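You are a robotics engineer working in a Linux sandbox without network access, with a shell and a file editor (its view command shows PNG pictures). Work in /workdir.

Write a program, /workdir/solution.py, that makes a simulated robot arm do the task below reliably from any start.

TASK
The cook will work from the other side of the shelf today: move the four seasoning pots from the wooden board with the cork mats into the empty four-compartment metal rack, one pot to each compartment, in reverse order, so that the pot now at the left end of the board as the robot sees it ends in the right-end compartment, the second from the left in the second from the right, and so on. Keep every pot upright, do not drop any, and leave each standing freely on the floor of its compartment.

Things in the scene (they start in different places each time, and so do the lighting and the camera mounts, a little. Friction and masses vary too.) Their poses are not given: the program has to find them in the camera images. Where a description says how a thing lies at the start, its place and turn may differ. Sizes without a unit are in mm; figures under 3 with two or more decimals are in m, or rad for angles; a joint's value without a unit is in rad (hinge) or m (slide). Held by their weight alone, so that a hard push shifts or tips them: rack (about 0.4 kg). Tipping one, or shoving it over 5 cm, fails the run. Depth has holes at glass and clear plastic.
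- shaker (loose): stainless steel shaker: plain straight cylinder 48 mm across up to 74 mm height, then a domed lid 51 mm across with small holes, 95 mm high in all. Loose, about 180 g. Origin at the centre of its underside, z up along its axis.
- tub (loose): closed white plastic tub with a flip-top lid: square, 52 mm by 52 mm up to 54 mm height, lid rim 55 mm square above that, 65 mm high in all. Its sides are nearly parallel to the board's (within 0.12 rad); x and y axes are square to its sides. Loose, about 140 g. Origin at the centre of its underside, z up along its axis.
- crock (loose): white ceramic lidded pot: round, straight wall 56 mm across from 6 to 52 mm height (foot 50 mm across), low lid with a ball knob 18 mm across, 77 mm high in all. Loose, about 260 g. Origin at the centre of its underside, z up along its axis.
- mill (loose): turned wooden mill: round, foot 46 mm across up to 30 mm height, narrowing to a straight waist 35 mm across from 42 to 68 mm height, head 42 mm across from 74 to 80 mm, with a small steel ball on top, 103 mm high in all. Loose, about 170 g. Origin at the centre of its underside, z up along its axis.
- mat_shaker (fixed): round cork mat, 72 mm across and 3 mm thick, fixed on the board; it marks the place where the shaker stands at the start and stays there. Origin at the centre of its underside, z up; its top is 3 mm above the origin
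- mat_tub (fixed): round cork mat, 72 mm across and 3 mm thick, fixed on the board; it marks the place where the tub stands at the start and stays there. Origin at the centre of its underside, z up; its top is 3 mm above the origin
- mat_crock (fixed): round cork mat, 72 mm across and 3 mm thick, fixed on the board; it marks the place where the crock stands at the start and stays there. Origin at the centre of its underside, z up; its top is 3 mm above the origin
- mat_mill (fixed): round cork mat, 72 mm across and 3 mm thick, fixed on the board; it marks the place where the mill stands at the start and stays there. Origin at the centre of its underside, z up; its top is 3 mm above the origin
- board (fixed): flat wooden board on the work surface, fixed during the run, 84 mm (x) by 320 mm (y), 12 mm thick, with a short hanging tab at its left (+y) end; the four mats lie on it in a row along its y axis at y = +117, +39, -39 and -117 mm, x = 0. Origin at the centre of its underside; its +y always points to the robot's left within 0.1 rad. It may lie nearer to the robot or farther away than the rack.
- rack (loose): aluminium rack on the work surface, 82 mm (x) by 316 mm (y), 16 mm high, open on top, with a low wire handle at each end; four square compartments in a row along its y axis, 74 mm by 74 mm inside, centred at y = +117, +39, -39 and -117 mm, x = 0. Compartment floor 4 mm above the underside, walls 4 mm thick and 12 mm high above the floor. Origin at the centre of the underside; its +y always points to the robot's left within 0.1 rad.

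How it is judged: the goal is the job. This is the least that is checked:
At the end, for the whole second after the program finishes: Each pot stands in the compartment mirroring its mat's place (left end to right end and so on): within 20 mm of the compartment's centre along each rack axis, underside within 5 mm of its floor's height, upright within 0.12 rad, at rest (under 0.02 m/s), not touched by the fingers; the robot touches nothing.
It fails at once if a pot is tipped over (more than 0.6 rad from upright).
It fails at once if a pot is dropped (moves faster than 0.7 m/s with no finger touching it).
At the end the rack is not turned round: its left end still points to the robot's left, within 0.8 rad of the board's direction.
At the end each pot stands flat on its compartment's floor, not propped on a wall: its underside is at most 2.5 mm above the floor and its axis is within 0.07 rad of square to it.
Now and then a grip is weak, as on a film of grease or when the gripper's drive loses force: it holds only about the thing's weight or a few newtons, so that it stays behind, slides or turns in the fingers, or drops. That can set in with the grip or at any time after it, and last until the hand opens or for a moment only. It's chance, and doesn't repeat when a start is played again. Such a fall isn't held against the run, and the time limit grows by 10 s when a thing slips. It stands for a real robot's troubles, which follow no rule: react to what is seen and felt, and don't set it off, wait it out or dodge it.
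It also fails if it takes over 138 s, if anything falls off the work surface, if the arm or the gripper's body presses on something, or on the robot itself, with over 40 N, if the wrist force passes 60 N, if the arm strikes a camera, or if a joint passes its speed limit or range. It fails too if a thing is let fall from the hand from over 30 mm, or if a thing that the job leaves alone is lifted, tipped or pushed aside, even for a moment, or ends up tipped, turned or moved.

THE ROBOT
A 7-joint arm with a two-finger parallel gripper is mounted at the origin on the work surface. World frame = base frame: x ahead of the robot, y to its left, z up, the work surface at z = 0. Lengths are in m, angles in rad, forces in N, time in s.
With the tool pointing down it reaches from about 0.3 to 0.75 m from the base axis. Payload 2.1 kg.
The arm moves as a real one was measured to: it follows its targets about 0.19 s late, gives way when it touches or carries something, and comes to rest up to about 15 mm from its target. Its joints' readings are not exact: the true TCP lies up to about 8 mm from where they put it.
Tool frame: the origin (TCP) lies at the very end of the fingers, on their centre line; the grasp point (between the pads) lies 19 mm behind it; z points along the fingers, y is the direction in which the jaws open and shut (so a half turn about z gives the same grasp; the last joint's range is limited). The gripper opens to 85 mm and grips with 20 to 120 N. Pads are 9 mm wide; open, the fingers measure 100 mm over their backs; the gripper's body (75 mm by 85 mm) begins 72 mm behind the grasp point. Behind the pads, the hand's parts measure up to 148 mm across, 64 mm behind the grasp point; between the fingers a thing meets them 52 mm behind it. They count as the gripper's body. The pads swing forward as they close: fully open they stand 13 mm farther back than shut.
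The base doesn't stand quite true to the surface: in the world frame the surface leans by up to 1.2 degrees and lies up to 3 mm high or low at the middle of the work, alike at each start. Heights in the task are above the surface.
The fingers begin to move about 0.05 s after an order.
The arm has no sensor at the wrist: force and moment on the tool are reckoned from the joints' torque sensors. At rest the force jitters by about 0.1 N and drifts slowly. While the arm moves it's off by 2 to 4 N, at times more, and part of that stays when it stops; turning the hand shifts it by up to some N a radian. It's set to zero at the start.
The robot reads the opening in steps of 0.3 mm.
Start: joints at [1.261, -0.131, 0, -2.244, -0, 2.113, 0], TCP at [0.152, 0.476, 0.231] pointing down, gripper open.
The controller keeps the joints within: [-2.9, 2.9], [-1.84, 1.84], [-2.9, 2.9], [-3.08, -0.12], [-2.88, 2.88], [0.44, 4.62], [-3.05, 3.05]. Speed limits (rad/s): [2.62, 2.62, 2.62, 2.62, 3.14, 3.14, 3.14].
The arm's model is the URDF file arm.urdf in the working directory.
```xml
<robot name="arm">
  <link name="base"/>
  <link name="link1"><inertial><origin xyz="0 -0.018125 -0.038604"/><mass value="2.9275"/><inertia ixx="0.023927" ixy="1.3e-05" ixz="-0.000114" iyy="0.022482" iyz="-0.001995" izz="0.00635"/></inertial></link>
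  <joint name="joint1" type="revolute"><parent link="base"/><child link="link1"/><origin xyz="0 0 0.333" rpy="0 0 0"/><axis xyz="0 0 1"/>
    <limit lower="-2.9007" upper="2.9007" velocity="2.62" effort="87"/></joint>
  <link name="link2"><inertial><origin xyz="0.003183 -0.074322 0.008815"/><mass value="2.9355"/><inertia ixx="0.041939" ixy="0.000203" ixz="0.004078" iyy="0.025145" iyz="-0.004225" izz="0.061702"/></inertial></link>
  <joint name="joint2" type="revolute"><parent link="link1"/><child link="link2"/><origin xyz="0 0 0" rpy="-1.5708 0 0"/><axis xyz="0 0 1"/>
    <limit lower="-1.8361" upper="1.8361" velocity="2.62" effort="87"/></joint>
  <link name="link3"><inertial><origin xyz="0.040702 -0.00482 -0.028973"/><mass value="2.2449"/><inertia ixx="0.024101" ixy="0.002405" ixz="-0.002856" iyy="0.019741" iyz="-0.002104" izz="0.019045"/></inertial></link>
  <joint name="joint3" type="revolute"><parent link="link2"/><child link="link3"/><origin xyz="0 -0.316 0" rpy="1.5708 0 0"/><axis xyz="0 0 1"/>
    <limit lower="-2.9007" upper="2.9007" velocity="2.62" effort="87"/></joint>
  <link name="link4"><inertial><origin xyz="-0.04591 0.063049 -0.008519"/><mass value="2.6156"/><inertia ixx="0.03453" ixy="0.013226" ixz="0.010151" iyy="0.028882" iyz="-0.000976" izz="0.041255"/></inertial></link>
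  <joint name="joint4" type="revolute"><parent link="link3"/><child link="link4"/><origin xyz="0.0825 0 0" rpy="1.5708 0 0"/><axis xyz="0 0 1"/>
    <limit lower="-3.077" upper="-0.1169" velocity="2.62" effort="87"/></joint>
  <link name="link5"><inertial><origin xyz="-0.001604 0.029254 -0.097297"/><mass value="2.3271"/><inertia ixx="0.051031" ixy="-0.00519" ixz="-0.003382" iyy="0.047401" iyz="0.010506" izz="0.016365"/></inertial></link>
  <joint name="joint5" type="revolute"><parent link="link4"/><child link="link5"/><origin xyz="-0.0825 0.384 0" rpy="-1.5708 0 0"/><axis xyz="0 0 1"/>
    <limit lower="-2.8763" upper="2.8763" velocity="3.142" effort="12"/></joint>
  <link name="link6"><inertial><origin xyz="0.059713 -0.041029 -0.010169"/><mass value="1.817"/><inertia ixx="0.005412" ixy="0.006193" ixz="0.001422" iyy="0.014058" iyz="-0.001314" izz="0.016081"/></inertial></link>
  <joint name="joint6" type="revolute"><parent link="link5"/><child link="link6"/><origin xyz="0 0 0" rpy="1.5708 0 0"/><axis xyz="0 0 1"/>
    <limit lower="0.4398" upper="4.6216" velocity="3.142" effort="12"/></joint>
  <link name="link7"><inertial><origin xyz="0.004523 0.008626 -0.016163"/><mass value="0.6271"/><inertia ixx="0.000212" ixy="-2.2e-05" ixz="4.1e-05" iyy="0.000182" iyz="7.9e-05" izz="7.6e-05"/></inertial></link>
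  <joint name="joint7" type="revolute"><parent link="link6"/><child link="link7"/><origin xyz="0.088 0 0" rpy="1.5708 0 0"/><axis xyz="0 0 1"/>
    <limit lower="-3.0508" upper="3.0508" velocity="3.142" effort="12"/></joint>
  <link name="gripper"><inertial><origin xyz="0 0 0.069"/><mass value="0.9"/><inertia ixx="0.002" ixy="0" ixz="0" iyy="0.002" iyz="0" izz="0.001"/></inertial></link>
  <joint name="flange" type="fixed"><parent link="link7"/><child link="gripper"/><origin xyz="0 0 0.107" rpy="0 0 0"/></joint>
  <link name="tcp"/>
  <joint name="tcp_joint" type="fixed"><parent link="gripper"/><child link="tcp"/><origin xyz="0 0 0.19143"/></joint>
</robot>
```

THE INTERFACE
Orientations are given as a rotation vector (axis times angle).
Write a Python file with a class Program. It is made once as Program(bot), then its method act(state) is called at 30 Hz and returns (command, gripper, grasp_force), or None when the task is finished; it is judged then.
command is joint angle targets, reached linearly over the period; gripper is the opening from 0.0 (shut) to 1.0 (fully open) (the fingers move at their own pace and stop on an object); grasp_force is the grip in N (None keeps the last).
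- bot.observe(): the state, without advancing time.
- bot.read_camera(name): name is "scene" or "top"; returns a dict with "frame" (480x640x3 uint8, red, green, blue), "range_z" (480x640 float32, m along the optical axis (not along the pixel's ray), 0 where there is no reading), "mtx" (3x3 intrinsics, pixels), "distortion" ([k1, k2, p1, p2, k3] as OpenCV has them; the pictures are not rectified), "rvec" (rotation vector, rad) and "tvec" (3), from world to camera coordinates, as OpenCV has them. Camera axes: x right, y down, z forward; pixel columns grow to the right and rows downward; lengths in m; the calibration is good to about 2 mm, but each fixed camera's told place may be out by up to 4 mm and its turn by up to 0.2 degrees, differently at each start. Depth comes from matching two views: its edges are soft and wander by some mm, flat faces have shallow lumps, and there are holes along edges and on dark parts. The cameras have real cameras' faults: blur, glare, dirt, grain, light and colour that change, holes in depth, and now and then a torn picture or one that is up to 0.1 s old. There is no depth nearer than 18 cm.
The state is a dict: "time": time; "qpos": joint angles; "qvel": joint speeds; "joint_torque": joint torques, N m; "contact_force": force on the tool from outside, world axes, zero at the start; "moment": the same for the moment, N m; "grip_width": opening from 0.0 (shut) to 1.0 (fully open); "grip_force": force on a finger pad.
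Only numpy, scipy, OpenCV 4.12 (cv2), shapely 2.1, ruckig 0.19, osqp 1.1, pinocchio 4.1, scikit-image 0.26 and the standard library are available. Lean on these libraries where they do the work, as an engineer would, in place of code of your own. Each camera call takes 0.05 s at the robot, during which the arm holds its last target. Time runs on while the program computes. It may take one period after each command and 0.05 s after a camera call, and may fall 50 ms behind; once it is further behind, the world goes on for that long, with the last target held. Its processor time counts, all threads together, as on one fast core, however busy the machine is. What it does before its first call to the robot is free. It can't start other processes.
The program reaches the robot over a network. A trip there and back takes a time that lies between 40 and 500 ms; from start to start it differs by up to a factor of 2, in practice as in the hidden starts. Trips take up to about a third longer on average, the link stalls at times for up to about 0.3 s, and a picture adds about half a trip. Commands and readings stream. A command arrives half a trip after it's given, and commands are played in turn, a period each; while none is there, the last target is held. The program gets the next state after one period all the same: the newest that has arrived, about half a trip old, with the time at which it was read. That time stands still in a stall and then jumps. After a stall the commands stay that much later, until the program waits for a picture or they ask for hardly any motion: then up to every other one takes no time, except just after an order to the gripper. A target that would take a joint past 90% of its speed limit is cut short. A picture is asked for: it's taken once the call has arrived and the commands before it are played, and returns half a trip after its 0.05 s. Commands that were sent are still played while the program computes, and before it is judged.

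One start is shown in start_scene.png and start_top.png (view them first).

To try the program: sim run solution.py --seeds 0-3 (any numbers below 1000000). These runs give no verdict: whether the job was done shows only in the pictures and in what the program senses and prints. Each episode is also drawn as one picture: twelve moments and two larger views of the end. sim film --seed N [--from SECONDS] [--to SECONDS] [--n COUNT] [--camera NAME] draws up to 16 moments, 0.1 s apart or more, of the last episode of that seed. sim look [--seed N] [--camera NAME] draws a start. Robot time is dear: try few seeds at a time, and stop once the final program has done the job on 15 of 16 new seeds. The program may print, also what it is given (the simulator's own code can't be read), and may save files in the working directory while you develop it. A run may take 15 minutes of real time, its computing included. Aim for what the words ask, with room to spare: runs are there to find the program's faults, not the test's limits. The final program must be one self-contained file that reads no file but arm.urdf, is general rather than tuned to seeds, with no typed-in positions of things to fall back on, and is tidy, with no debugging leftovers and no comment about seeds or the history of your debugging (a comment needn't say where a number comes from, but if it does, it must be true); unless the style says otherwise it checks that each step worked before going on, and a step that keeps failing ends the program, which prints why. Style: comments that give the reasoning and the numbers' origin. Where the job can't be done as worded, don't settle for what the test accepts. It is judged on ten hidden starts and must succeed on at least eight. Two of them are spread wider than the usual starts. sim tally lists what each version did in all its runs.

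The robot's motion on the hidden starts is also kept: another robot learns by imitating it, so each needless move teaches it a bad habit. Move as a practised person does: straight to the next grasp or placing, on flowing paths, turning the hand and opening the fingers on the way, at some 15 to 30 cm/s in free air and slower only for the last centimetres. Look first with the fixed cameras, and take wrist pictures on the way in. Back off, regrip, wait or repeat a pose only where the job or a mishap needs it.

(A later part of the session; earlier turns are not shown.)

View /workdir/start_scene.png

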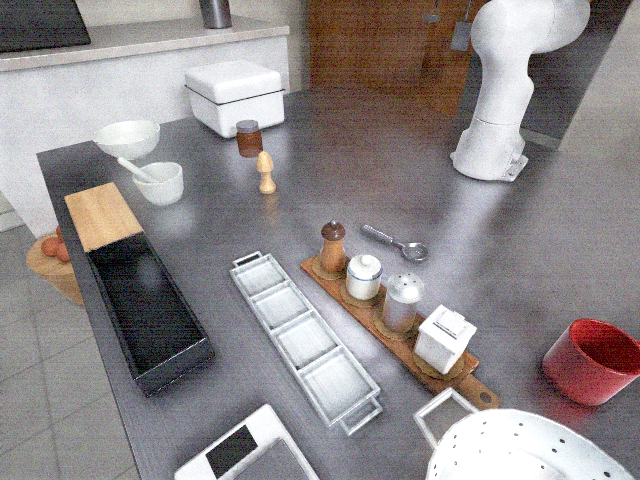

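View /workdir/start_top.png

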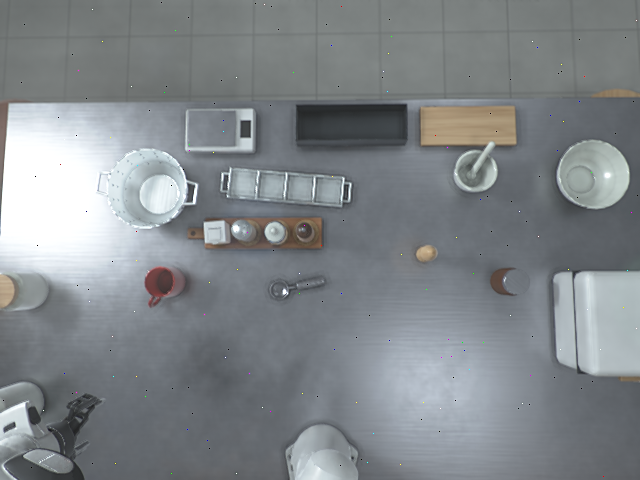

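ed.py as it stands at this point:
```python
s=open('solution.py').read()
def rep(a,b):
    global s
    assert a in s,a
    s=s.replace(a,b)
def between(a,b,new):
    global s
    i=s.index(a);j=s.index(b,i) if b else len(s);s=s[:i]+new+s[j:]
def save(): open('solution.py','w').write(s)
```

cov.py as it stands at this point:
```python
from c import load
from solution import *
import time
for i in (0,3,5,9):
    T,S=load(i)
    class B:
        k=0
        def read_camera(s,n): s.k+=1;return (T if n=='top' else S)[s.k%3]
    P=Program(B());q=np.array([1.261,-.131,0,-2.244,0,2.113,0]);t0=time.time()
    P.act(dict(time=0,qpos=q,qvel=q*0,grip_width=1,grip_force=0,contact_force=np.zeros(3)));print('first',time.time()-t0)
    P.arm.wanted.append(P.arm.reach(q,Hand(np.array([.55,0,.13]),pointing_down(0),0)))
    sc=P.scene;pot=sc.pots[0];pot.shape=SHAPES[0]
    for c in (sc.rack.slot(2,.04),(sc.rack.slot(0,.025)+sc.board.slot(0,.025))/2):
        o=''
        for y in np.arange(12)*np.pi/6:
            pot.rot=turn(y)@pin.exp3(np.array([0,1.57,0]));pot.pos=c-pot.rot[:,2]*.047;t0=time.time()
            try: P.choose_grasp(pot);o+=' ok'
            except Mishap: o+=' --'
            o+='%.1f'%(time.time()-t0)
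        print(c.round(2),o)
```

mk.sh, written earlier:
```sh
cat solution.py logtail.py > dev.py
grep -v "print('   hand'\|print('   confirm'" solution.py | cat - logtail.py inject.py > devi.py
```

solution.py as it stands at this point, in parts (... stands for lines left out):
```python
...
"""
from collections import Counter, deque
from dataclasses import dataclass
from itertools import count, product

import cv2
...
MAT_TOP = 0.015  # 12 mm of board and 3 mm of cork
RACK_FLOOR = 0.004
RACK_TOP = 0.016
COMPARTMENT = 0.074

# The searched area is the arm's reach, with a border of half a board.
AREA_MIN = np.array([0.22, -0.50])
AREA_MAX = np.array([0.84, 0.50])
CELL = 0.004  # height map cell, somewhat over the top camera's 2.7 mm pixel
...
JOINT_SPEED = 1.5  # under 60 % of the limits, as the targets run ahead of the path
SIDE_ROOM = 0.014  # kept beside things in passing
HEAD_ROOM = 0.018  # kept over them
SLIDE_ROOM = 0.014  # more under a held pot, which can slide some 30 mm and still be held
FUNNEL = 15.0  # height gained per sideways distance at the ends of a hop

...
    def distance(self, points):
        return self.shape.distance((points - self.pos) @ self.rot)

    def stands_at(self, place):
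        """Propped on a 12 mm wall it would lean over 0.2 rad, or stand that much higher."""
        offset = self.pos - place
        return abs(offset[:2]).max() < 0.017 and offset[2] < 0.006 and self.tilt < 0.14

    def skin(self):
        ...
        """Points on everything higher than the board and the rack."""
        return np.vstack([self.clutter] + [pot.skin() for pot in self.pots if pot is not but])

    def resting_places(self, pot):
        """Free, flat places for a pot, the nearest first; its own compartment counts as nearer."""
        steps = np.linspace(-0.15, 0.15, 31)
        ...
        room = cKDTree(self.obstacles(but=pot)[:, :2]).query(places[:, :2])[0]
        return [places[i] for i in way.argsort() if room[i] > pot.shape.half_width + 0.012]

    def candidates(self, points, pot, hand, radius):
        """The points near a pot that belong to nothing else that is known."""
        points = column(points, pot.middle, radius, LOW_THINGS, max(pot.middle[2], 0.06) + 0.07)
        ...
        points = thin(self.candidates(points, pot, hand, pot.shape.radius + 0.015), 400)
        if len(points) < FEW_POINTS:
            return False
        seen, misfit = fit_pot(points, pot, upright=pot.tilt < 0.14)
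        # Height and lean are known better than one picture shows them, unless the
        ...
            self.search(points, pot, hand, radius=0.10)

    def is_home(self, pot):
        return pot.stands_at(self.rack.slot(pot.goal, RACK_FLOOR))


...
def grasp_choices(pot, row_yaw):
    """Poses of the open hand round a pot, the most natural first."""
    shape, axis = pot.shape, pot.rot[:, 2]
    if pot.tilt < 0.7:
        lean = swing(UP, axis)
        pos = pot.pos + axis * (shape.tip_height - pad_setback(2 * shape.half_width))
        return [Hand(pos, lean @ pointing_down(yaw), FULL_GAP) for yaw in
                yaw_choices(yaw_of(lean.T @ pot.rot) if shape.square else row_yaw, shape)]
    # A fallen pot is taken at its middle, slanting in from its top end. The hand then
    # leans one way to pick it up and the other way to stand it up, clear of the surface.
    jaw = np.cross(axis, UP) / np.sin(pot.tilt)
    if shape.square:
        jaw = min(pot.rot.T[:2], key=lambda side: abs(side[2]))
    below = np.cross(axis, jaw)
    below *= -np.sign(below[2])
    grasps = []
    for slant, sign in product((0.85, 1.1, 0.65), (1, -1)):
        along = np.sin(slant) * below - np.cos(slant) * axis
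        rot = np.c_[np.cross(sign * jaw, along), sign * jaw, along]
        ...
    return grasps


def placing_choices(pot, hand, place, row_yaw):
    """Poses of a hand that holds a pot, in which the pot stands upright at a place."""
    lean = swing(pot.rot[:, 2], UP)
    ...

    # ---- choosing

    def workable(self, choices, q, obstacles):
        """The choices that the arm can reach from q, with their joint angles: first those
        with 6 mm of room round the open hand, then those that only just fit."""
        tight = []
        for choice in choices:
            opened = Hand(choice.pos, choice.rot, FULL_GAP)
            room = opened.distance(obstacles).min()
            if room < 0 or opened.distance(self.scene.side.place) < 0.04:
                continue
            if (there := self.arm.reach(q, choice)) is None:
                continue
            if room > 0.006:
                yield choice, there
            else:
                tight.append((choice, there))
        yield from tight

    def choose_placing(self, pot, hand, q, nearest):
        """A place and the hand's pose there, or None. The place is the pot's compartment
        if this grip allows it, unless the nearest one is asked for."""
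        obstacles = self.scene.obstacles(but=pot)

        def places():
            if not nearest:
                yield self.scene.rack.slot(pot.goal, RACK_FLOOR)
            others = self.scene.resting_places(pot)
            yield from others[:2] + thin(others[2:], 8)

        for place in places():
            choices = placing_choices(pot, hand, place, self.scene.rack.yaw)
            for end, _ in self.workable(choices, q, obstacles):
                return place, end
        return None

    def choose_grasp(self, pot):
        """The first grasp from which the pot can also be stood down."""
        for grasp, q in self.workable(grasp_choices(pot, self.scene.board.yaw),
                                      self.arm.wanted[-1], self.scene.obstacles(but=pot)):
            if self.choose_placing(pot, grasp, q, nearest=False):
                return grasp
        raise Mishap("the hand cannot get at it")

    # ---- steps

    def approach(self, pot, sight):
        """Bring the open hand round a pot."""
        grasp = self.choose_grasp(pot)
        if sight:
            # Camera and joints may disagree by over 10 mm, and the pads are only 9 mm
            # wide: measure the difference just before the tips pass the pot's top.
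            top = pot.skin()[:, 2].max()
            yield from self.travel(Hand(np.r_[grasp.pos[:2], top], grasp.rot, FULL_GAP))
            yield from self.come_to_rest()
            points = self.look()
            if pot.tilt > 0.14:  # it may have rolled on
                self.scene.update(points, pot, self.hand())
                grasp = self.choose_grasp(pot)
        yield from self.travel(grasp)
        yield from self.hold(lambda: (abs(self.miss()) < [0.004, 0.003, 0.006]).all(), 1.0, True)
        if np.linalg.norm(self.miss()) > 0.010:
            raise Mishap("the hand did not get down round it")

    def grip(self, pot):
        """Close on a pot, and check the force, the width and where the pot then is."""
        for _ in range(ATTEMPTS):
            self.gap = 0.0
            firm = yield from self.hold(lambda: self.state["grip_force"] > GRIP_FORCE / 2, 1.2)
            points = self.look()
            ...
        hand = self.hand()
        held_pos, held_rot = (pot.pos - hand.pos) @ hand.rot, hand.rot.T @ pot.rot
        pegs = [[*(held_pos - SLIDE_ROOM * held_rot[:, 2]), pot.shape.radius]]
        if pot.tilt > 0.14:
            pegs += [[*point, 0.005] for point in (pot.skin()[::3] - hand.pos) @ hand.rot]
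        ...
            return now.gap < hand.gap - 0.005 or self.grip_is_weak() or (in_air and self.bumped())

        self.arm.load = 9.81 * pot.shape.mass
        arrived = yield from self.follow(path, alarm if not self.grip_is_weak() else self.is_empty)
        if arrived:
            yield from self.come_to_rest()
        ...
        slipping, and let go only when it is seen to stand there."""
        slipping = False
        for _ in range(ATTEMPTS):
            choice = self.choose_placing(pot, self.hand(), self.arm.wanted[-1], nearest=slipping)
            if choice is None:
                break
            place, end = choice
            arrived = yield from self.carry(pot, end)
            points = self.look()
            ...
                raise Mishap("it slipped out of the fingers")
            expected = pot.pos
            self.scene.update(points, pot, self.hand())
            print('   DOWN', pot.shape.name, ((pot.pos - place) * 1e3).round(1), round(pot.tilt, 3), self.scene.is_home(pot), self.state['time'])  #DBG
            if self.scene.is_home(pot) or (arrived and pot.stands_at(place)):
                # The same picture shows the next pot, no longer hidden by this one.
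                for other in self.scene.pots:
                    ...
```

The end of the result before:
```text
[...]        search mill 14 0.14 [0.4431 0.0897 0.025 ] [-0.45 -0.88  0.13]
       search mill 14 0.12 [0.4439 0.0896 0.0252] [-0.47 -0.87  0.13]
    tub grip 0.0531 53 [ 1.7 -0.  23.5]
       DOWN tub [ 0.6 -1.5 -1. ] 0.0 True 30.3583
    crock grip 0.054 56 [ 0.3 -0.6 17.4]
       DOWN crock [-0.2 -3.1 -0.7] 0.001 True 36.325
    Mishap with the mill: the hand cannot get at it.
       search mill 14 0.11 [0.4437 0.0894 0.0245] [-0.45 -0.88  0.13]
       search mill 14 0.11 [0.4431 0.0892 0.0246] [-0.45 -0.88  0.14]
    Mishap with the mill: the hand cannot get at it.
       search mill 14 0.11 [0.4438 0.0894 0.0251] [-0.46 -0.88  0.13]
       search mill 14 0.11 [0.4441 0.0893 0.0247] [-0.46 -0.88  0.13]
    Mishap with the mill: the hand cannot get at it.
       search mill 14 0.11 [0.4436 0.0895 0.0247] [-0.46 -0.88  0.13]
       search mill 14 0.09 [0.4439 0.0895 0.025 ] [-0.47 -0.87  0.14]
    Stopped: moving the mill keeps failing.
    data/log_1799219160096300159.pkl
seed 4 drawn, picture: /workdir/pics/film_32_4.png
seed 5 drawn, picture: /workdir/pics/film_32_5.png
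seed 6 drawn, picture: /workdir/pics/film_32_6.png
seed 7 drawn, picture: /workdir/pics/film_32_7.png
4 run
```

```bash
cd /workdir; python3 - <<'E'
import pickle,numpy as np
log=pickle.load(open('data/log_1799219165797284576.pkl','rb'))[0]
for l in log:
    s=l[0]
    if 30.5<s['time']<31.1: print(s['time'],s['contact_force'].round(1),round(s['grip_force'],1),round(s['grip_width']*85,1))
from ed import *
between("    def stands_at","    def skin",'''    def rests_like(self, aim):
        """Propped on a 12 mm wall it would lean over 0.2 rad, or be that much higher."""
        offset = self.middle - aim.middle
        return (abs(offset[:2]).max() < 0.017 and offset[2] < 0.006
                and self.rot[:, 2] @ aim.rot[:, 2] > np.cos(LEANING))

    def standing(self, place):
        """This pot as it would be upright at a place."""
        return Pot(self.shape, place, swing(self.rot[:, 2], UP) @ self.rot, self.goal)

''')
rep("pot.stands_at(self.rack.slot(pot.goal, RACK_FLOOR))","pot.rests_like(pot.standing(self.rack.slot(pot.goal, RACK_FLOOR)))")
rep("tilt < 0.14","tilt < LEANING");rep("tilt > 0.14","tilt > LEANING");rep("tilt < 0.7","tilt < FALLEN")
rep("COMPARTMENT = 0.074\n","COMPARTMENT = 0.074\nLEANING = 0.14  # tilt beyond the error of a fit, which was measured at up to 0.08\nFALLEN = 0.7  # tilt from which no pot rocks back\n")
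between("    def resting_places","    def candidates",'''    def bare_places(self, near, room):
        """Places within easy reach that have nothing on the surface round them, nearest first."""
        grid = np.array(list(product(np.arange(0.3, 0.73, 0.01), np.arange(-0.35, 0.35, 0.01), [0])))
        reach = np.linalg.norm(grid, axis=1)
        things = cKDTree(np.vstack([self.low_clutter, self.clutter])[:, :2])
        grid = grid[(reach > 0.34) & (reach < 0.73) & (things.query(grid[:, :2])[0] > room)
                    & (outside_rectangle(*self.rack.local(grid).T[:2], 0.082, 0.360) > room)]
        return list(grid[np.linalg.norm(grid - near, axis=1).argsort()])

    def resting_places(self, pot):
        """Free, flat places for a pot, nearest first; its own compartment counts as nearer."""
        places = np.array([self.rack.slot(pot.goal, RACK_FLOOR)]
                          + [self.rack.slot(i, RACK_FLOOR) for i in range(4) if i != pot.goal]
                          + [self.board.slot(i, MAT_TOP) for i in range(4)]
                          + self.bare_places(pot.middle, pot.shape.radius + 0.005))
        way = np.hypot(*(places - pot.middle)[:, :2].T)
        way[0] -= 0.05
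        room = cKDTree(self.obstacles(but=pot)[:, :2]).query(places[:, :2])[0]
        return [places[i] for i in way.argsort() if room[i] > pot.shape.half_width + 0.008]

''')
between("def placing_choices","class Program",'''def placing_choices(pot, hand, aim, row_yaw):
    """Poses of a hand that holds a pot, and of the pot, in which the pot rests like aim
    but for a turn about the vertical."""
    lean = aim.rot @ pot.rot.T
    jaw = lean @ hand.rot[:, 1]
    for yaw in yaw_choices(row_yaw, pot.shape):
        change = turn(yaw - np.arctan2(jaw[1], jaw[0])) @ lean
        hand_pos, pot_pos = aim.middle + ([hand.pos, pot.pos] - pot.middle) @ change.T
        # Aiming the hand 3 mm too low seats the pot with a few newtons.
        yield (Hand(hand_pos - 0.003 * UP, change @ hand.rot, hand.gap),
               Pot(pot.shape, pot_pos, change @ pot.rot, pot.goal))


''')
rep("product((0.85, 1.1, 0.65), (1, -1))","product((0.85, 1.1, 0.65, pot.tilt), (1, -1))")
rep("clear of the surface.\n","clear of the surface.\n    # The last choice, straight from above, only serves to lift it out of a tight place.\n")
between("    def workable","    # ---- steps",'''    def workable(self, choices, q, obstacles):
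        """Those (hand, pot) poses that the arm can reach from q, each with its joint angles:
        first those with 6 mm of room round the open hand, then those that only just fit."""
        tight = []
        for hand, pot in choices:
            opened = Hand(hand.pos, hand.rot, FULL_GAP)
            room = opened.distance(obstacles).min()
            # Leaning over 1.15 rad, the wrist would come too near the surface.
            if (min(room, pot.distance(obstacles).min()) < 0 or hand.rot[2, 2] > -np.cos(1.15)
                    or opened.distance(self.scene.side.place) < 0.02):
                continue
            if (there := self.arm.reach(q, hand)) is None:
                continue
            if room > 0.006:
                yield hand, pot, there
            else:
                tight.append((hand, pot, there))
        yield from tight

    def standings(self, pot, hand, q, obstacles, nearest=False):
        """Ways to stand a held pot down: in its compartment, or else at a resting place."""
        def at(place):
            choices = placing_choices(pot, hand, pot.standing(place), self.scene.rack.yaw)
            return self.workable(choices, q, obstacles)

        if not nearest:
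            yield from at(self.scene.rack.slot(pot.goal, RACK_FLOOR))
        places = self.scene.resting_places(pot)
        for place in places[:2] + thin(places[2:], 6):
            yield from at(place)

    def layings(self, pot, hand, q, obstacles):
        """Ways to lay a fallen pot in the open, so that a second grasp can stand it up."""
        if pot.tilt < FALLEN:
            return
        rot = swing(pot.rot[:, 2], pot.rot[:, 2] * [1, 1, 0]) @ pot.rot
        for place in thin(self.scene.bare_places(pot.middle, 0.075), 8):
            pos = place + pot.shape.half_width * UP - rot[:, 2] * pot.shape.height / 2
            choices = placing_choices(pot, hand, Pot(pot.shape, pos, rot), 0.0)
            for end, laid, there in self.workable(choices, q, obstacles):
                if self.grasp_for(self.standings, laid, there, obstacles):
                    yield end, laid, there

    def grasp_for(self, placings, pot, q, obstacles):
        """The first grasp that allows one of the placings, or None."""
        choices = [(grasp, pot) for grasp in grasp_choices(pot, self.scene.board.yaw)]
        # What the pot already touches is no reason to leave it there.
        apart = obstacles[pot.distance(obstacles) > 0]
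        return next((grasp for grasp, _, there in self.workable(choices, q, apart)
                     if any(placings(pot, grasp, there, obstacles))), None)

    def choose_grasp(self, pot):
        case = pot, self.arm.wanted[-1], self.scene.obstacles(but=pot)
        grasp = self.grasp_for(self.standings, *case) or self.grasp_for(self.layings, *case)
        if grasp is None:
            raise Mishap("the hand cannot get at it")
        return grasp

    def choose_placing(self, pot, nearest):
        """The hand's and the held pot's poses at setting it down."""
        case = pot, self.hand(), self.arm.wanted[-1], self.scene.obstacles(but=pot)
        for end, aim, _ in chain(self.standings(*case, nearest), self.layings(*case)):
            return end, aim
        raise Failure(f"there is nowhere to set the {pot.shape.name} down")

''')
between("            choice = self.choose_placing","            arrived = yield","            end, aim = self.choose_placing(pot, nearest=slipping)\n")
rep("pot.stands_at(place)","pot.rests_like(aim)");rep("(pot.pos - place) * 1e3","(pot.pos - aim.pos) * 1e3");rep("import count,","import chain, count,")
rep("SLIDE_ROOM = 0.014","SLIDE_ROOM = 0.008")
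save()
E
mv data/log_* old; OMP_NUM_THREADS=1 python3 cov.py && sh mk.sh && sim run devi.py --seeds 4-7
```

```text
30.525 [ 0.6  1.3 -0.5] 52.6 53.1
30.5583 [ 3.   1.2 -0.8] 52.6 53.1
30.5917 [1.  0.2 0.4] 52.6 53.1
30.625 [ 0.1  0.2 -1. ] 52.6 53.1
30.65 [ 1.1  0.6 -0.7] 52.6 53.1
30.675 [ 2.7  0.8 -1.3] 52.6 53.1
30.725 [ 1.5  0.9 -1.3] 52.6 53.1
30.7583 [ 1.5  0.4 -1.2] 28.1 53.7
30.775 [ 1.8 -0.  -1.7] 18.3 54.0
30.8167 [ 2.2  0.4 -0.7] 12.0 54.3
30.8583 [ 2.7  0.8 -2.2] 54.6 52.9
30.8917 [ 1.5 -1.5 -1.9] 54.5 52.9
30.925 [ 2.1  0.2 -0.5] 54.5 52.9
30.9583 [ 0.6 -1.1 -2.5] 54.5 52.9
30.9917 [ 0.9 -0.7 -1.9] 54.5 52.9
31.025 [ 2.   1.7 -2.7] 54.5 52.9
31.0583 [ 3.2  1.8 -0.3] 54.5 52.9
31.0917 [ 4.3  0.2 -2.3] 54.5 52.9
first 0.34179186820983887
[0.63 0.08 0.04]  ok0.0 ok0.0 ok0.0 ok0.0 ok0.0 ok0.0 ok0.1 ok0.0 ok0.0 ok0.0 ok0.0 ok0.0
[0.54 0.22 0.02]  ok0.0 ok0.1 ok0.0 ok0.0 ok0.0 ok0.1 ok0.0 ok0.0 ok0.0 ok0.0 ok0.0 ok0.0
first 0.3190188407897949
[ 0.45 -0.14  0.04]  ok0.0 ok0.0 ok0.0 ok0.0 ok0.0 ok0.0 ok0.0 ok0.0 ok0.0 ok0.0 ok0.0 ok0.0
[0.53 0.02 0.02]  ok0.1 ok0.0 ok0.0 ok0.0 ok0.0 ok0.0 ok0.1 ok0.0 ok0.0 ok0.1 ok0.1 ok0.1
first 0.3025541305541992
[0.46 0.02 0.04]  ok0.0 ok0.0 ok0.0 ok0.0 ok0.0 ok0.1 ok0.1 ok0.0 ok0.0 ok0.0 ok0.0 ok0.0
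[0.58 0.16 0.02]  ok0.0 ok0.0 ok0.0 ok0.0 ok0.0 ok0.0 ok0.2 ok0.0 ok0.0 ok0.0 ok0.0 ok0.0
first 0.3022327423095703
[ 0.42 -0.08  0.04]  ok0.0 ok0.0 ok0.0 ok0.0 ok0.0 ok0.1 ok0.0 ok0.0 ok0.0 ok0.0 ok0.0 ok0.0
[0.47 0.09 0.02]  ok0.1 --0.0 ok0.0 ok0.0 ok0.0 ok0.0 ok0.1 ok0.0 --0.0 ok0.1 ok0.1 ok0.1
seed 4: ran (42.78 s, 0.71 s of it while the program computed)
  peaks (forces smoothed over 0.04 s; joint_speed as a share of its limit): {'wrist_N': 10.17, 'joint_speed': 0.47}
  printed:
    mill grip 0.0394 50 [ 1.7 -1.4 48. ]
    INJECT 6.3833
       ALARM 6.9917 0.013424824355971896 0.0
       RACK 0.73 0.79 [ 0.0027 -0.0004 -0.0288]
    Mishap with the mill: it slipped out of the fingers.
       search mill 14 0.12 [0.5863 0.1245 0.0301] [0.82 0.57 0.07]
       search mill 14 0.11 [0.5867 0.1236 0.0304] [0.81 0.58 0.06]
    mill grip 0.0324 49 [-48.8   0.7   9.6]
       DOWN mill [ 6.8 -2.2  1.3] 0.163 False 16.525
    The mill is not down yet; placing it again.
       DOWN mill [-0.1 -0.6 -0.6] 0.007 True 18.375
    shaker grip 0.0484 52 [ 3.5 -2.9 41.2]
    INJECT 24.8833
       ALARM 25.55 0.045588466042154566 51.49221737907283
       DOWN shaker [-5.2 27.5 11.5] 0.299 False 25.725
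    The shaker is slipping; setting it down.
       DOWN shaker [-1.4 -1.5  0.5] 0.002 True 27.6583
    tub grip 0.0531 53 [ 1.2 -1.  21.3]
       DOWN tub [ 1.5 -2.3  1.3] 0.001 True 32.6583
    crock grip 0.0534 56 [ 0.1 -2.2 16.7]
       DOWN crock [ 0.7 -3.2  1.6] 0.002 True 39.4333
       search shaker 0 inf [ 0.6515 -0.0012  0.0045] [-0.  0.  1.]
    All four pots stand in the rack, in reverse order.
    data/log_1799219439320652485.pkl
seed 5: ran (49.8 s, 0.96 s of it while the program computed)
  peaks (forces smoothed over 0.04 s; joint_speed as a share of its limit): {'wrist_N': 10.13, 'joint_speed': 0.47}
  printed:
    crock grip 0.054 56 [ 2.2  0.  19.7]
       DOWN crock [-1.7 -1.2  1.9] 0.005 True 8.9333
    mill grip 0.0406 17 [-0.9 -1.9 46.5]
       ALARM 12.925 0.04027447306791569 12.642125920392573
       DOWN mill [224.   56.6   9.8] 0.014 False 13.0583
    The mill is slipping; setting it down.
    INJECT 13.4
       ALARM 13.925 0.012865456674473068 0.0
    Mishap with the mill: it slipped out of the fingers.
       search mill 14 0.08 [0.6861 0.076  0.0139] [-0.01  0.    1.  ]
       search mill 14 0.08 [0.6857 0.0762 0.0136] [-0.  0.  1.]
       search tub 0 inf [ 0.6775 -0.0722  0.015 ] [0. 0. 1.]
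    mill grip 0.0397 50 [ 2.8 -0.7 44. ]
       DOWN mill [ 5.4 -5.   0.2] 0.082 True 19.7167
    shaker grip 0.0489 52 [-1.5 -1.  42.9]
    INJECT 23.3667
       ALARM 24.1 0.006992096018735363 0.0
    Mishap with the shaker: it slipped out of the fingers.
       search shaker 14 0.09 [0.5922 0.0705 0.0225] [-0.46  0.89  0.04]
       search shaker 14 0.09 [0.5923 0.0705 0.0231] [-0.47  0.88  0.03]
    shaker grip 0.0453 53 [-38.5  -2.   18.2]
       DOWN shaker [-9.5 -9.4  2. ] 0.089 True 34.2667
    Mishap with the tub: the hand did not get down round it.
       search tub 14 0.11 [ 0.6805 -0.0752  0.0131] [-0.01 -0.03  1.  ]
       search tub 14 0.1 [ 0.6795 -0.0752  0.0134] [-0.02 -0.02  1.  ]
    tub grip 0.0531 53 [ 1.  -0.7 24.4]
       DOWN tub [-3.8 -2.9  0.7] 0.043 True 46.8417
    All four pots stand in the rack, in reverse order.
    data/log_1799219454330898482.pkl
seed 6: ran (55.49 s, 1.3 s of it while the program computed)
  peaks (forces smoothed over 0.04 s; joint_speed as a share of its limit): {'wrist_N': 12.6, 'joint_speed': 0.46}
  printed:
    shaker grip 0.0484 52 [ 1.8 -1.8 43.8]
    INJECT 6.4333
       ALARM 7.0667 0.016501346604215456 0.0
    Mishap with the shaker: it slipped out of the fingers.
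       search shaker 14 0.08 [0.6791 0.1345 0.0256] [ 0.97 -0.04  0.22]
       search shaker 14 0.08 [0.6787 0.1346 0.0261] [ 0.98 -0.04  0.21]
       RACK 0.82 0.82 [ 0.0023 -0.0002 -0.0009]
    shaker grip 0.045 52 [-42.4   0.7  10.4]
       DOWN shaker [-3.2  2.7  0.7] 1.589 False 17.8833
    tub grip 0.0531 53 [ 3.4  0.2 22.5]
       DOWN tub [-0.1  3.7  1.2] 0.004 True 24.25
    mill grip 0.0397 50 [ 1.   0.6 45.4]
    INJECT 28.275
       ALARM 28.9083 0.007551463700234192 0.0
    Mishap with the mill: it slipped out of the fingers.
       search mill 14 0.09 [ 0.6103  0.1257 -0.0017] [-0.01 -0.01  1.  ]
       search mill 14 0.08 [ 0.6104  0.125  -0.0019] [-0.  0.  1.]
    mill grip 0.0397 51 [ 1.8  1.2 44.9]
       DOWN mill [ 0.1  0.5 -1.1] 0.004 True 35.6083
    crock grip 0.054 56 [-0.   0.6 16.7]
       DOWN crock [-0.4  0.2  2.2] 0.004 True 42.375
       search shaker 14 0.1 [ 0.668  -0.1915  0.013 ] [-0.05  0.98  0.21]
    shaker grip 0.0453 53 [-42.    0.7  16.8]
       DOWN shaker [ 1.9 -5.1  3.5] 0.193 False 50.2333
    The shaker is slipping; setting it down.
       DOWN shaker [ 1.3  0.4 -0.3] 0.002 True 52.0833
    All four pots stand in the rack, in reverse order.
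    data/log_1799219453068365209.pkl
seed 7: ran (52.78 s, 1.07 s of it while the program computed)
  peaks (forces smoothed over 0.04 s; joint_speed as a share of its limit): {'wrist_N': 15.18, 'joint_speed': 0.46}
  printed:
    shaker grip 0.0487 52 [ 2.  -1.3 43.9]
    INJECT 6.425
       ALARM 7.025 0.019018501170960187 0.0
    Mishap with the shaker: it slipped out of the fingers.
       search shaker 14 0.08 [0.4418 0.1026 0.0257] [-0.49 -0.85  0.18]
       search shaker 14 0.1 [0.4426 0.1021 0.0258] [-0.5  -0.85  0.18]
    shaker grip 0.0464 51 [-39.   -2.   19.3]
       ALARM 21.2167 0.04642751756440281 49.87433553123992
       search shaker 14 0.08 [0.4559 0.0049 0.0038] [0. 0. 1.]
       DOWN shaker [12.7  1.8 -0.2] 0.004 True 21.375
    Mishap with the mill: the hand did not get down round it.
       search mill 14 0.07 [0.5862 0.1673 0.0135] [ 0.02 -0.02  1.  ]
       search mill 14 0.09 [0.5862 0.1669 0.0139] [ 0.   -0.01  1.  ]
       search shaker 0 inf [0.4559 0.0049 0.0038] [0. 0. 1.]
    mill grip 0.0397 50 [ 1.2  1.6 47.8]
    INJECT 30.4833
       ALARM 31.0917 0.012585772833723653 0.0001663939609297671
    Mishap with the mill: it slipped out of the fingers.
       RACK 0.76 0.8 [-0.0013 -0.0002  0.0156]
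       search mill 14 0.08 [ 0.5164  0.1371 -0.0006] [ 0.01 -0.01  1.  ]
       search mill 14 0.08 [ 0.5172  0.137  -0.0011] [ 0.   -0.01  1.  ]
    tub grip 0.0531 53 [ 1.5  0.4 23. ]
       DOWN tub [-2.3 -2.  -0.5] 0.004 True 38.25
    crock grip 0.054 56 [ 0.6 -0.5 17.5]
       DOWN crock [ 0.7 -2.7 -0.7] 0.001 True 44.9
    mill grip 0.0397 51 [ 2.3  0.6 44.8]
       DOWN mill [-0.7 -0.  -1.7] 0.001 True 49.6667
    All four pots stand in the rack, in reverse order.
    data/log_1799219447685948549.pkl
seed 4 drawn, picture: /workdir/pics/film_36_4.png
seed 5 drawn, picture: /workdir/pics/film_36_5.png
seed 6 drawn, picture: /workdir/pics/film_36_6.png
seed 7 drawn, picture: /workdir/pics/film_36_7.png
4 run
```

View /workdir/pics/film_36_7.png

```bash
cd /workdir; python3 - <<'E'
import pickle,numpy as np
from solution import Arm
a=Arm();np.set_printoptions(suppress=True,linewidth=200)
for f,rs in(('1799219447685948549',[(11,26)]),('1799219454330898482',[(16,20),(32,39)])):
  log=pickle.load(open(f'data/log_{f}.pkl','rb'))[0]
  for l in log[::12]:
    s=l[0]
    if any(x<s['time']<y for x,y in rs): print(round(s['time'],1),l[2].round(2),((s['qpos']-l[2])*1e3).round(),(l[4]*1e3).round(),((a.pose(s['qpos'])[0]-a.pose(l[2])[0])*1e3).round(),s['contact_force'].round())
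  print()
E
```

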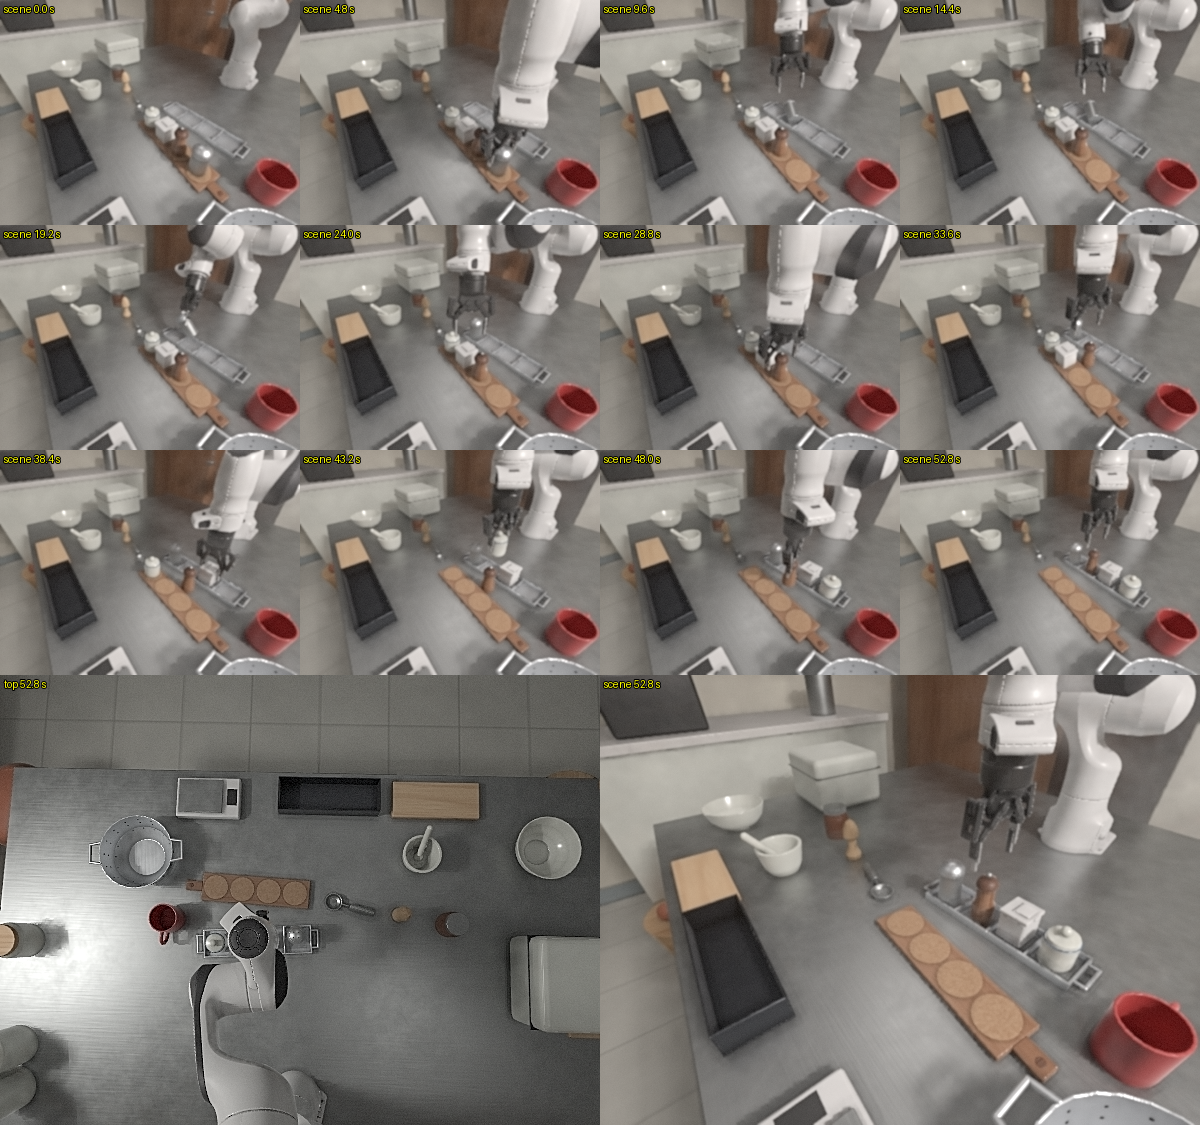

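```text
11.2 [ 0.01 -0.09  0.   -2.75  1.19  2.64 -2.07] [  4.  44.   1.   4.  36.   3. -74.] [ 6.  9. -0.  3. -2.  5.  5.] [ -7.   2. -16.] [-1. -2.  2.]
11.4 [-0.01 -0.2   0.   -2.77  1.05  2.6  -1.61] [  20.  117.    1.   25.  139.   42. -456.] [ 5.  6. -1.  4. -2.  6.  4.] [ -2.   2. -36.] [-0. -3. -0.]
11.9 [-0.01 -0.2   0.   -2.77  1.04  2.61 -1.2 ] [   5.    8.    1.    1.   12.    7. -454.] [ 3.  7. -1.  5. -4.  2.  4.] [ 0.  1. -3.] [-0. -4. -0.]
12.3 [-0.01 -0.2   0.   -2.78  1.03  2.61 -0.8 ] [   5.   11.    1.    3.   14.    4. -458.] [ 1.  4. -2.  5. -5. -2.  4.] [ 1.  2. -3.] [-2. -3. -0.]
12.7 [-0.01 -0.21  0.   -2.78  1.02  2.61 -0.39] [   7.   11.    2.    4.   16.    5. -459.] [-1. -0. -2.  4. -7. -5.  4.] [ 1.  3. -2.] [-1. -3. -1.]
13.2 [-0.02 -0.21  0.   -2.78  1.01  2.61  0.01] [   8.    8.    1.    4.   15.    9. -449.] [-3. -4. -3.  2. -8. -7.  4.] [ 2.  2. -1.] [-2. -5. -2.]
13.6 [-0.02 -0.21  0.   -2.78  1.    2.6   0.42] [   3.    4.    1.    3.   12.    9. -447.] [ -3.  -7.  -4.  -0.  -8. -10.   4.] [3. 0. 0.] [-3. -6. -2.]
13.9 [-0.02 -0.19  0.   -2.77  1.01  2.6   0.79] [  -2.  -20.    1.   -1.  -19.   -5. -416.] [-1. -8. -5. -2. -6. -9.  4.] [2. 0. 7.] [-5. -6. -3.]
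14.3 [ 0.    0.    0.   -2.73  1.26  2.67  0.87] [ -31. -206.    1.  -48. -273.  -79. -109.] [ 1. -8. -5. -3. -4. -8.  3.] [ 1.  1. 61.] [-5. -5. -0.]
14.7 [ 0.01  0.06  0.   -2.7   1.34  2.68  0.83] [ -10. -104.    1.  -34. -137.  -31.   68.] [ 2. -6. -6. -3. -0. -3. -8.] [-0.  3. 30.] [-6. -4. -2.]
15.1 [ 0.01  0.06  0.   -2.7   1.34  2.68  0.83] [-2. -3.  1. -7. -4. -3. -1.] [  2.  -7.  -6.  -3.  -1.  -2. -10.] [-4.  1. -1.] [-6. -3. -1.]
15.5 [ 0.01  0.06  0.   -2.7   1.34  2.68  0.83] [-1. -3.  1. -4. -4. -1. -5.] [  2.  -7.  -6.  -3.  -1.  -2. -10.] [-2.  0. -0.] [-7. -4. -0.]
16.4 [-0.   -0.05  0.   -2.74  1.19  2.66  0.96] [   7.  101.    1.   33.  136.   18. -116.] [ 3. -5. -7. -1.  1. -2. -7.] [ -1.   0. -29.] [-6. -3. -4.]
16.8 [ 0.04 -0.13  0.   -2.78  1.12  2.74  0.74] [-31.  16.   1.  16.  -7. -57. 178.] [ 2. -6. -7. -1.  1. -6. -3.] [-2.  3. -3.] [-5. -5. -3.]
17.2 [ 0.1  -0.13  0.   -2.79  1.24  2.86  0.28] [-34.  -0.   1.   2. -96. -63. 270.] [ 3. -7. -8. -0.  3. -5. -3.] [-6.  3. -3.] [-6. -5. -3.]
17.6 [ 0.13 -0.12  0.   -2.79  1.42  2.92 -0.12] [-13.  -9.  -0. -10. -86. -25. 167.] [ 3. -6. -8.  2.  7. -5. -1.] [-4.  2. -1.] [-5. -2. -2.]
18.0 [ 0.14 -0.11  0.   -2.77  1.6   2.95 -0.47] [  -4.  -11.   -1.  -13. -109.  -17.  202.] [ 4. -4. -7.  4.  8. -3. -0.] [-3.  3.  1.] [-5. -6. -2.]
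18.4 [ 0.14 -0.1   0.   -2.76  1.78  2.95 -0.84] [   8.   -8.   -1.  -11. -112.   -2.  224.] [ 3. -2. -7.  5.  9. -2.  1.] [-2.  3.  1.] [-5. -6. -3.]
18.8 [ 0.11 -0.09  0.   -2.75  1.94  2.93 -1.21] [ 19.  -3.  -3.  -7. -96.  17. 225.] [ 2. -2. -6.  6. 10. -2.  1.] [-2.  1. -1.] [-3. -4. -3.]
19.2 [ 0.08 -0.09  0.   -2.74  2.05  2.89 -1.55] [ 23.   1.  -6.   0. -59.  25. 188.] [ 1. -3. -4.  6. 10. -2.  1.] [-2.  0. -1.] [-3. -5. -4.]
19.6 [ 0.02 -0.08  0.   -2.76  2.13  2.8  -1.97] [ 50.  -0.  -6.  13. -42.  67. 294.] [-0. -4. -1.  6. 10. -2.  1.] [-2.  2. -0.] [-4. -3. -2.]
20.0 [-0.08 -0.07  0.   -2.77  2.1   2.67 -2.41] [ 56.  -8.  -6.  11.  37.  77. 218.] [-2. -5.  2.  4.  8. -2.  2.] [-1.  2.  0.] [-4. -4. -1.]
20.4 [-0.16  0.01  0.   -2.76  2.08  2.55 -2.72] [ 32. -61.  -6. -12.  -6.  51. 134.] [-3. -6.  5.  2.  2. -4.  4.] [ 2. -2. 17.] [-3. -5. -0.]
20.8 [-0.17  0.1   0.   -2.73  2.14  2.52 -2.82] [  4. -63.  -4. -10. -26.  -5.  36.] [-3. -2.  7.  1.  1.  0.  5.] [11.  1. 25.] [-4. -2. 12.]
21.2 [-0.17  0.11  0.   -2.73  2.15  2.51 -2.83] [  3. -65.  -2. -11.  -5. -13.  16.] [-3. -2.  7.  1.  1.  0.  5.] [14.  1. 28.] [-7. -4. 16.]
21.8 [-0.17  0.08  0.   -2.74  2.13  2.52 -2.79] [ -3.  12.  -2.  -1.  17. -27. -24.] [-4.  9.  8.  4.  2.  4.  2.] [ 1.  3. -1.] [-2. -3.  2.]
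22.2 [-0.12 -0.11  0.   -2.77  1.92  2.62 -2.54] [ -32.  108.    4.   11.  150.  -47. -169.] [-4.  9.  7.  6.  1.  4.  2.] [ -6.  -4. -35.] [-0. -4.  3.]
22.6 [-0.   -0.01  0.   -2.61  1.52  2.75 -2.23] [ -96.  -76.    6. -124.  350.  -95. -267.] [-5.  8.  5.  3. -3. -4.  2.] [-32. -16.  -1.] [-2. -3.  1.]
23.1 [ 0.06  0.06  0.   -2.51  1.11  2.78 -1.91] [ -52.  -63.    8.  -86.  355.  -17. -268.] [-6.  5.  1. -2. -6. -6.  2.] [-24. -16.   1.] [-3. -4.  1.]
23.4 [ 0.1   0.13  0.   -2.39  0.66  2.72 -1.59] [ -52.  -85.   -0. -125.  378.   46. -282.] [-0. 12. -1.  5. -4. -2.  0.] [-28. -33.   1.] [-2. -2.  0.]
23.8 [ 0.16  0.23  0.   -2.21  0.27  2.57 -1.35] [ -74. -108.  -11. -177.  333.  125. -220.] [ 8. 21.  3. 12.  1.  6.  0.] [-21. -46.   5.] [-1. -2. -1.]
24.2 [ 0.26  0.41  0.   -1.96  0.02  2.37 -1.23] [ -73. -145.   -7. -181.  170.  124.  -79.] [12. 26.  8. 14.  2. 14.  5.] [-12. -34.  25.] [-2. -0.  1.]
24.6 [ 0.27  0.44  0.   -1.95  0.01  2.38 -1.23] [24. 24. -1. 20.  8.  5.  5.] [ 3. 21.  9. 11. -5. 11.  5.] [ 1. 16. -6.] [-1.  1.  2.]
25.0 [ 0.27  0.44  0.   -1.95  0.01  2.38 -1.23] [21. 30. -1. 20.  1.  9.  5.] [-8.  7.  9.  1. -7.  6.  2.] [  1.  13. -10.] [-1. -1.  1.]
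25.4 [ 0.27  0.44  0.   -1.95  0.01  2.38 -1.23] [ 9. 30. -1. 20. -2.  9.  5.] [-15.  -8.  10.  -9.  -7.   2.  -0.] [  3.   6. -10.] [0. 1. 3.]
25.8 [ 0.27  0.42  0.   -1.95  0.01  2.36 -1.23] [ 3. 45. -1. 17. -2. 31.  5.] [-17. -21.  10. -17.  -6.  -2.  -3.] [  5.   3. -18.] [-0.  0.  0.]

16.3 [ 0.11  0.64  0.   -1.61  0.    2.24 -1.4 ] [-1. -1. -2.  2. -3. -6. -0.] [ 5.  4. -8.  2. 10.  3. -4.] [-0. -3.  1.] [ 0. -1. -0.]
16.7 [ 0.11  0.64  0.   -1.61  0.    2.24 -1.4 ] [-0.  5. -2.  0. -3.  2. -0.] [ 5.  4. -8.  2. 10.  3. -4.] [-1. -2. -3.] [ 1. -1.  1.]
17.2 [ 0.11  0.62  0.   -1.6   0.    2.22 -1.4 ] [ 0. 26. -2. -5. -3. 32. -0.] [ 5.  3. -7.  2. 11.  1. -4.] [  0.  -2. -17.] [-0. -1. -2.]
17.7 [ 0.1   0.48  0.   -1.8   0.    2.27 -1.41] [  9.  93.  -2. 157.  -3. -59.   4.] [ 5.  4. -7.  2. 13.  0. -4.] [34.  8.  2.] [ 2. -1. -2.]
18.1 [ 0.07  0.26  0.   -2.15  0.    2.39 -1.42] [ 13. 112.  -2. 170.  -2. -55.   9.] [ 5.  4. -6.  1. 14. -1. -5.] [44. 10. -1.] [-0. -3. -1.]
18.5 [ 0.04  0.05  0.   -2.43  0.    2.47 -1.44] [ 16.  94.  -2. 124.   0. -32.  11.] [ 5.  4. -5.  1. 15. -1. -5.] [36.  9. -2.] [ 1. -0. -1.]
18.9 [ 0.04  0.08  0.   -2.5  -0.    2.56 -1.45] [  1. -39.  -2.   7.   1. -55.   0.] [ 5.  2. -4.  2. 15. -1. -6.] [-2. -1. 16.] [ 1. -1. -1.]
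19.3 [ 0.04  0.11  0.   -2.5  -0.    2.61 -1.45] [  0. -14.  -2.   2.   1. -19.  -0.] [ 4.  1. -3.  3. 15.  0. -6.] [-1. -1.  6.] [-2. -0.  6.]
19.8 [ 0.04  0.12  0.   -2.5  -0.    2.61 -1.45] [  0. -17.  -2.   1.   1. -17.  -0.] [ 4.  1. -3.  2. 14.  0. -6.] [ 1. -1.  7.] [ 0. -2.  6.]
32.3 [ 0.42 -0.12  0.   -2.61 -1.36  2.49  1.52] [ -17.   20.    0.   28.   59.   28. -258.] [ 5. -2. -6.  3. -9. -4. -3.] [ 6.  4. -2.] [ 0. -1. -4.]
32.7 [ 0.46 -0.1   0.   -2.65 -1.46  2.42  2.02] [ -18.  -22.    0.   14.   55.   32. -237.] [  3.  -5.  -6.   2. -10.  -4.  -3.] [ 5.  4. 10.] [ 1.  2. -2.]
33.1 [ 0.48 -0.01  0.   -2.64 -1.55  2.38  2.34] [ -16.  -84.   -4.   -6.   57.   23. -187.] [  4.  -2.  -5.   1. -10.  -4.  -4.] [ 7.  0. 31.] [ 1.  2. -3.]
33.5 [ 0.49  0.15  0.   -2.61 -1.66  2.36  2.58] [  0. -78.  -5. -28.  40.   6. -71.] [ 5.  8. -3.  4. -7. -5. -7.] [-1. -2. 23.] [ 2. -0. -4.]
33.9 [ 0.49  0.18  0.   -2.6  -1.68  2.35  2.61] [  4.   3.  -5.  -3.   6.   3. -18.] [ 3.  5. -1.  6. -7. -6. -5.] [-3. -1. -3.] [ 2.  0. -2.]
34.5 [ 0.49  0.18  0.   -2.6  -1.68  2.35  2.61] [ 4. 10. -5.  4. -1.  0. -8.] [ 3.  5. -1.  6. -7. -6. -4.] [-0. -1. -3.] [ 1.  0. -0.]
34.9 [ 0.48  0.05  0.   -2.63 -1.59  2.37  2.48] [ 10. 102.  -5.  34. -75.  -9.  98.] [ 1.  1.  2.  4. -6. -5. -0.] [  3.   2. -30.] [ 1. -1. -0.]
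35.3 [ 0.29  0.05  0.   -2.53 -1.48  2.6   2.12] [ 123.  -35.   -5.  -72.  -78. -148.  208.] [-1.  0.  4. -1. -2. -6.  2.] [-26.   8.   4.] [ 0.  2. -1.]
35.7 [ 0.14  0.14  0.   -2.39 -1.18  2.76  1.65] [  74.  -73.   -0.  -89. -206.  -77.  282.] [ 3.  5.  6. -0.  2. -7.  4.] [-31.  11.   4.] [ 1. -2.  0.]
36.1 [ 0.08  0.2   0.   -2.31 -0.82  2.78  1.2 ] [  28.  -47.    2.  -67. -212.  -10.  245.] [ 2. 14.  4.  9.  1. -4.  8.] [-23.  10.  -1.] [ 5. -2.  1.]
36.5 [ 0.05  0.28  0.   -2.18 -0.44  2.7   0.74] [  21.  -32.    1.  -78. -196.   60.  228.] [ 3. 11.  4. 10.  3. -4.  9.] [-17.  16.  -6.] [ 5. -3. -1.]
36.9 [-0.01  0.39  0.   -1.96 -0.13  2.51  0.31] [  55.  -80.    7. -140. -142.  111.  224.] [-1. 10.  2. 10.  4. -1.  9.] [-19.  35.   3.] [1. 1. 0.]
37.2 [-0.11  0.61  0.   -1.62  0.    2.22  0.03] [  79. -187.    8. -241.  -75.  165.  193.] [-8. 17. -2. 10.  3.  9.  5.] [-17.  50.  35.] [ 4. -2.  4.]
37.7 [-0.11  0.67  0.   -1.62  0.    2.28  0.02] [-15.  -8.   6.  49.  -2. -71.  -5.] [-3. 12. -4.  1.  4. 14.  6.] [ 4. -7. 21.] [ 5. -1. -0.]
38.1 [-0.11  0.68  0.   -1.62  0.    2.28  0.02] [-15.  14.   3.   7.  -0.   8.  -4.] [  4.   3.  -6. -12.   4.  19.   8.] [ 1. -8. -6.] [ 6. -1. -0.]
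38.5 [-0.11  0.68  0.   -1.62  0.    2.28  0.02] [-13.  14.   3.  -4.   0.  18.  -4.] [ 11.  -4.  -7. -11.   4.  12.  10.] [ -1.  -7. -10.] [ 5. -4. -1.]
38.9 [-0.11  0.68  0.   -1.62  0.    2.28  0.02] [-7. 14.  3. -4.  1. 19. -5.] [ 15. -10.  -8. -10.   4.   3.  12.] [ -1.  -3. -10.] [ 6. -4. -0.]
```

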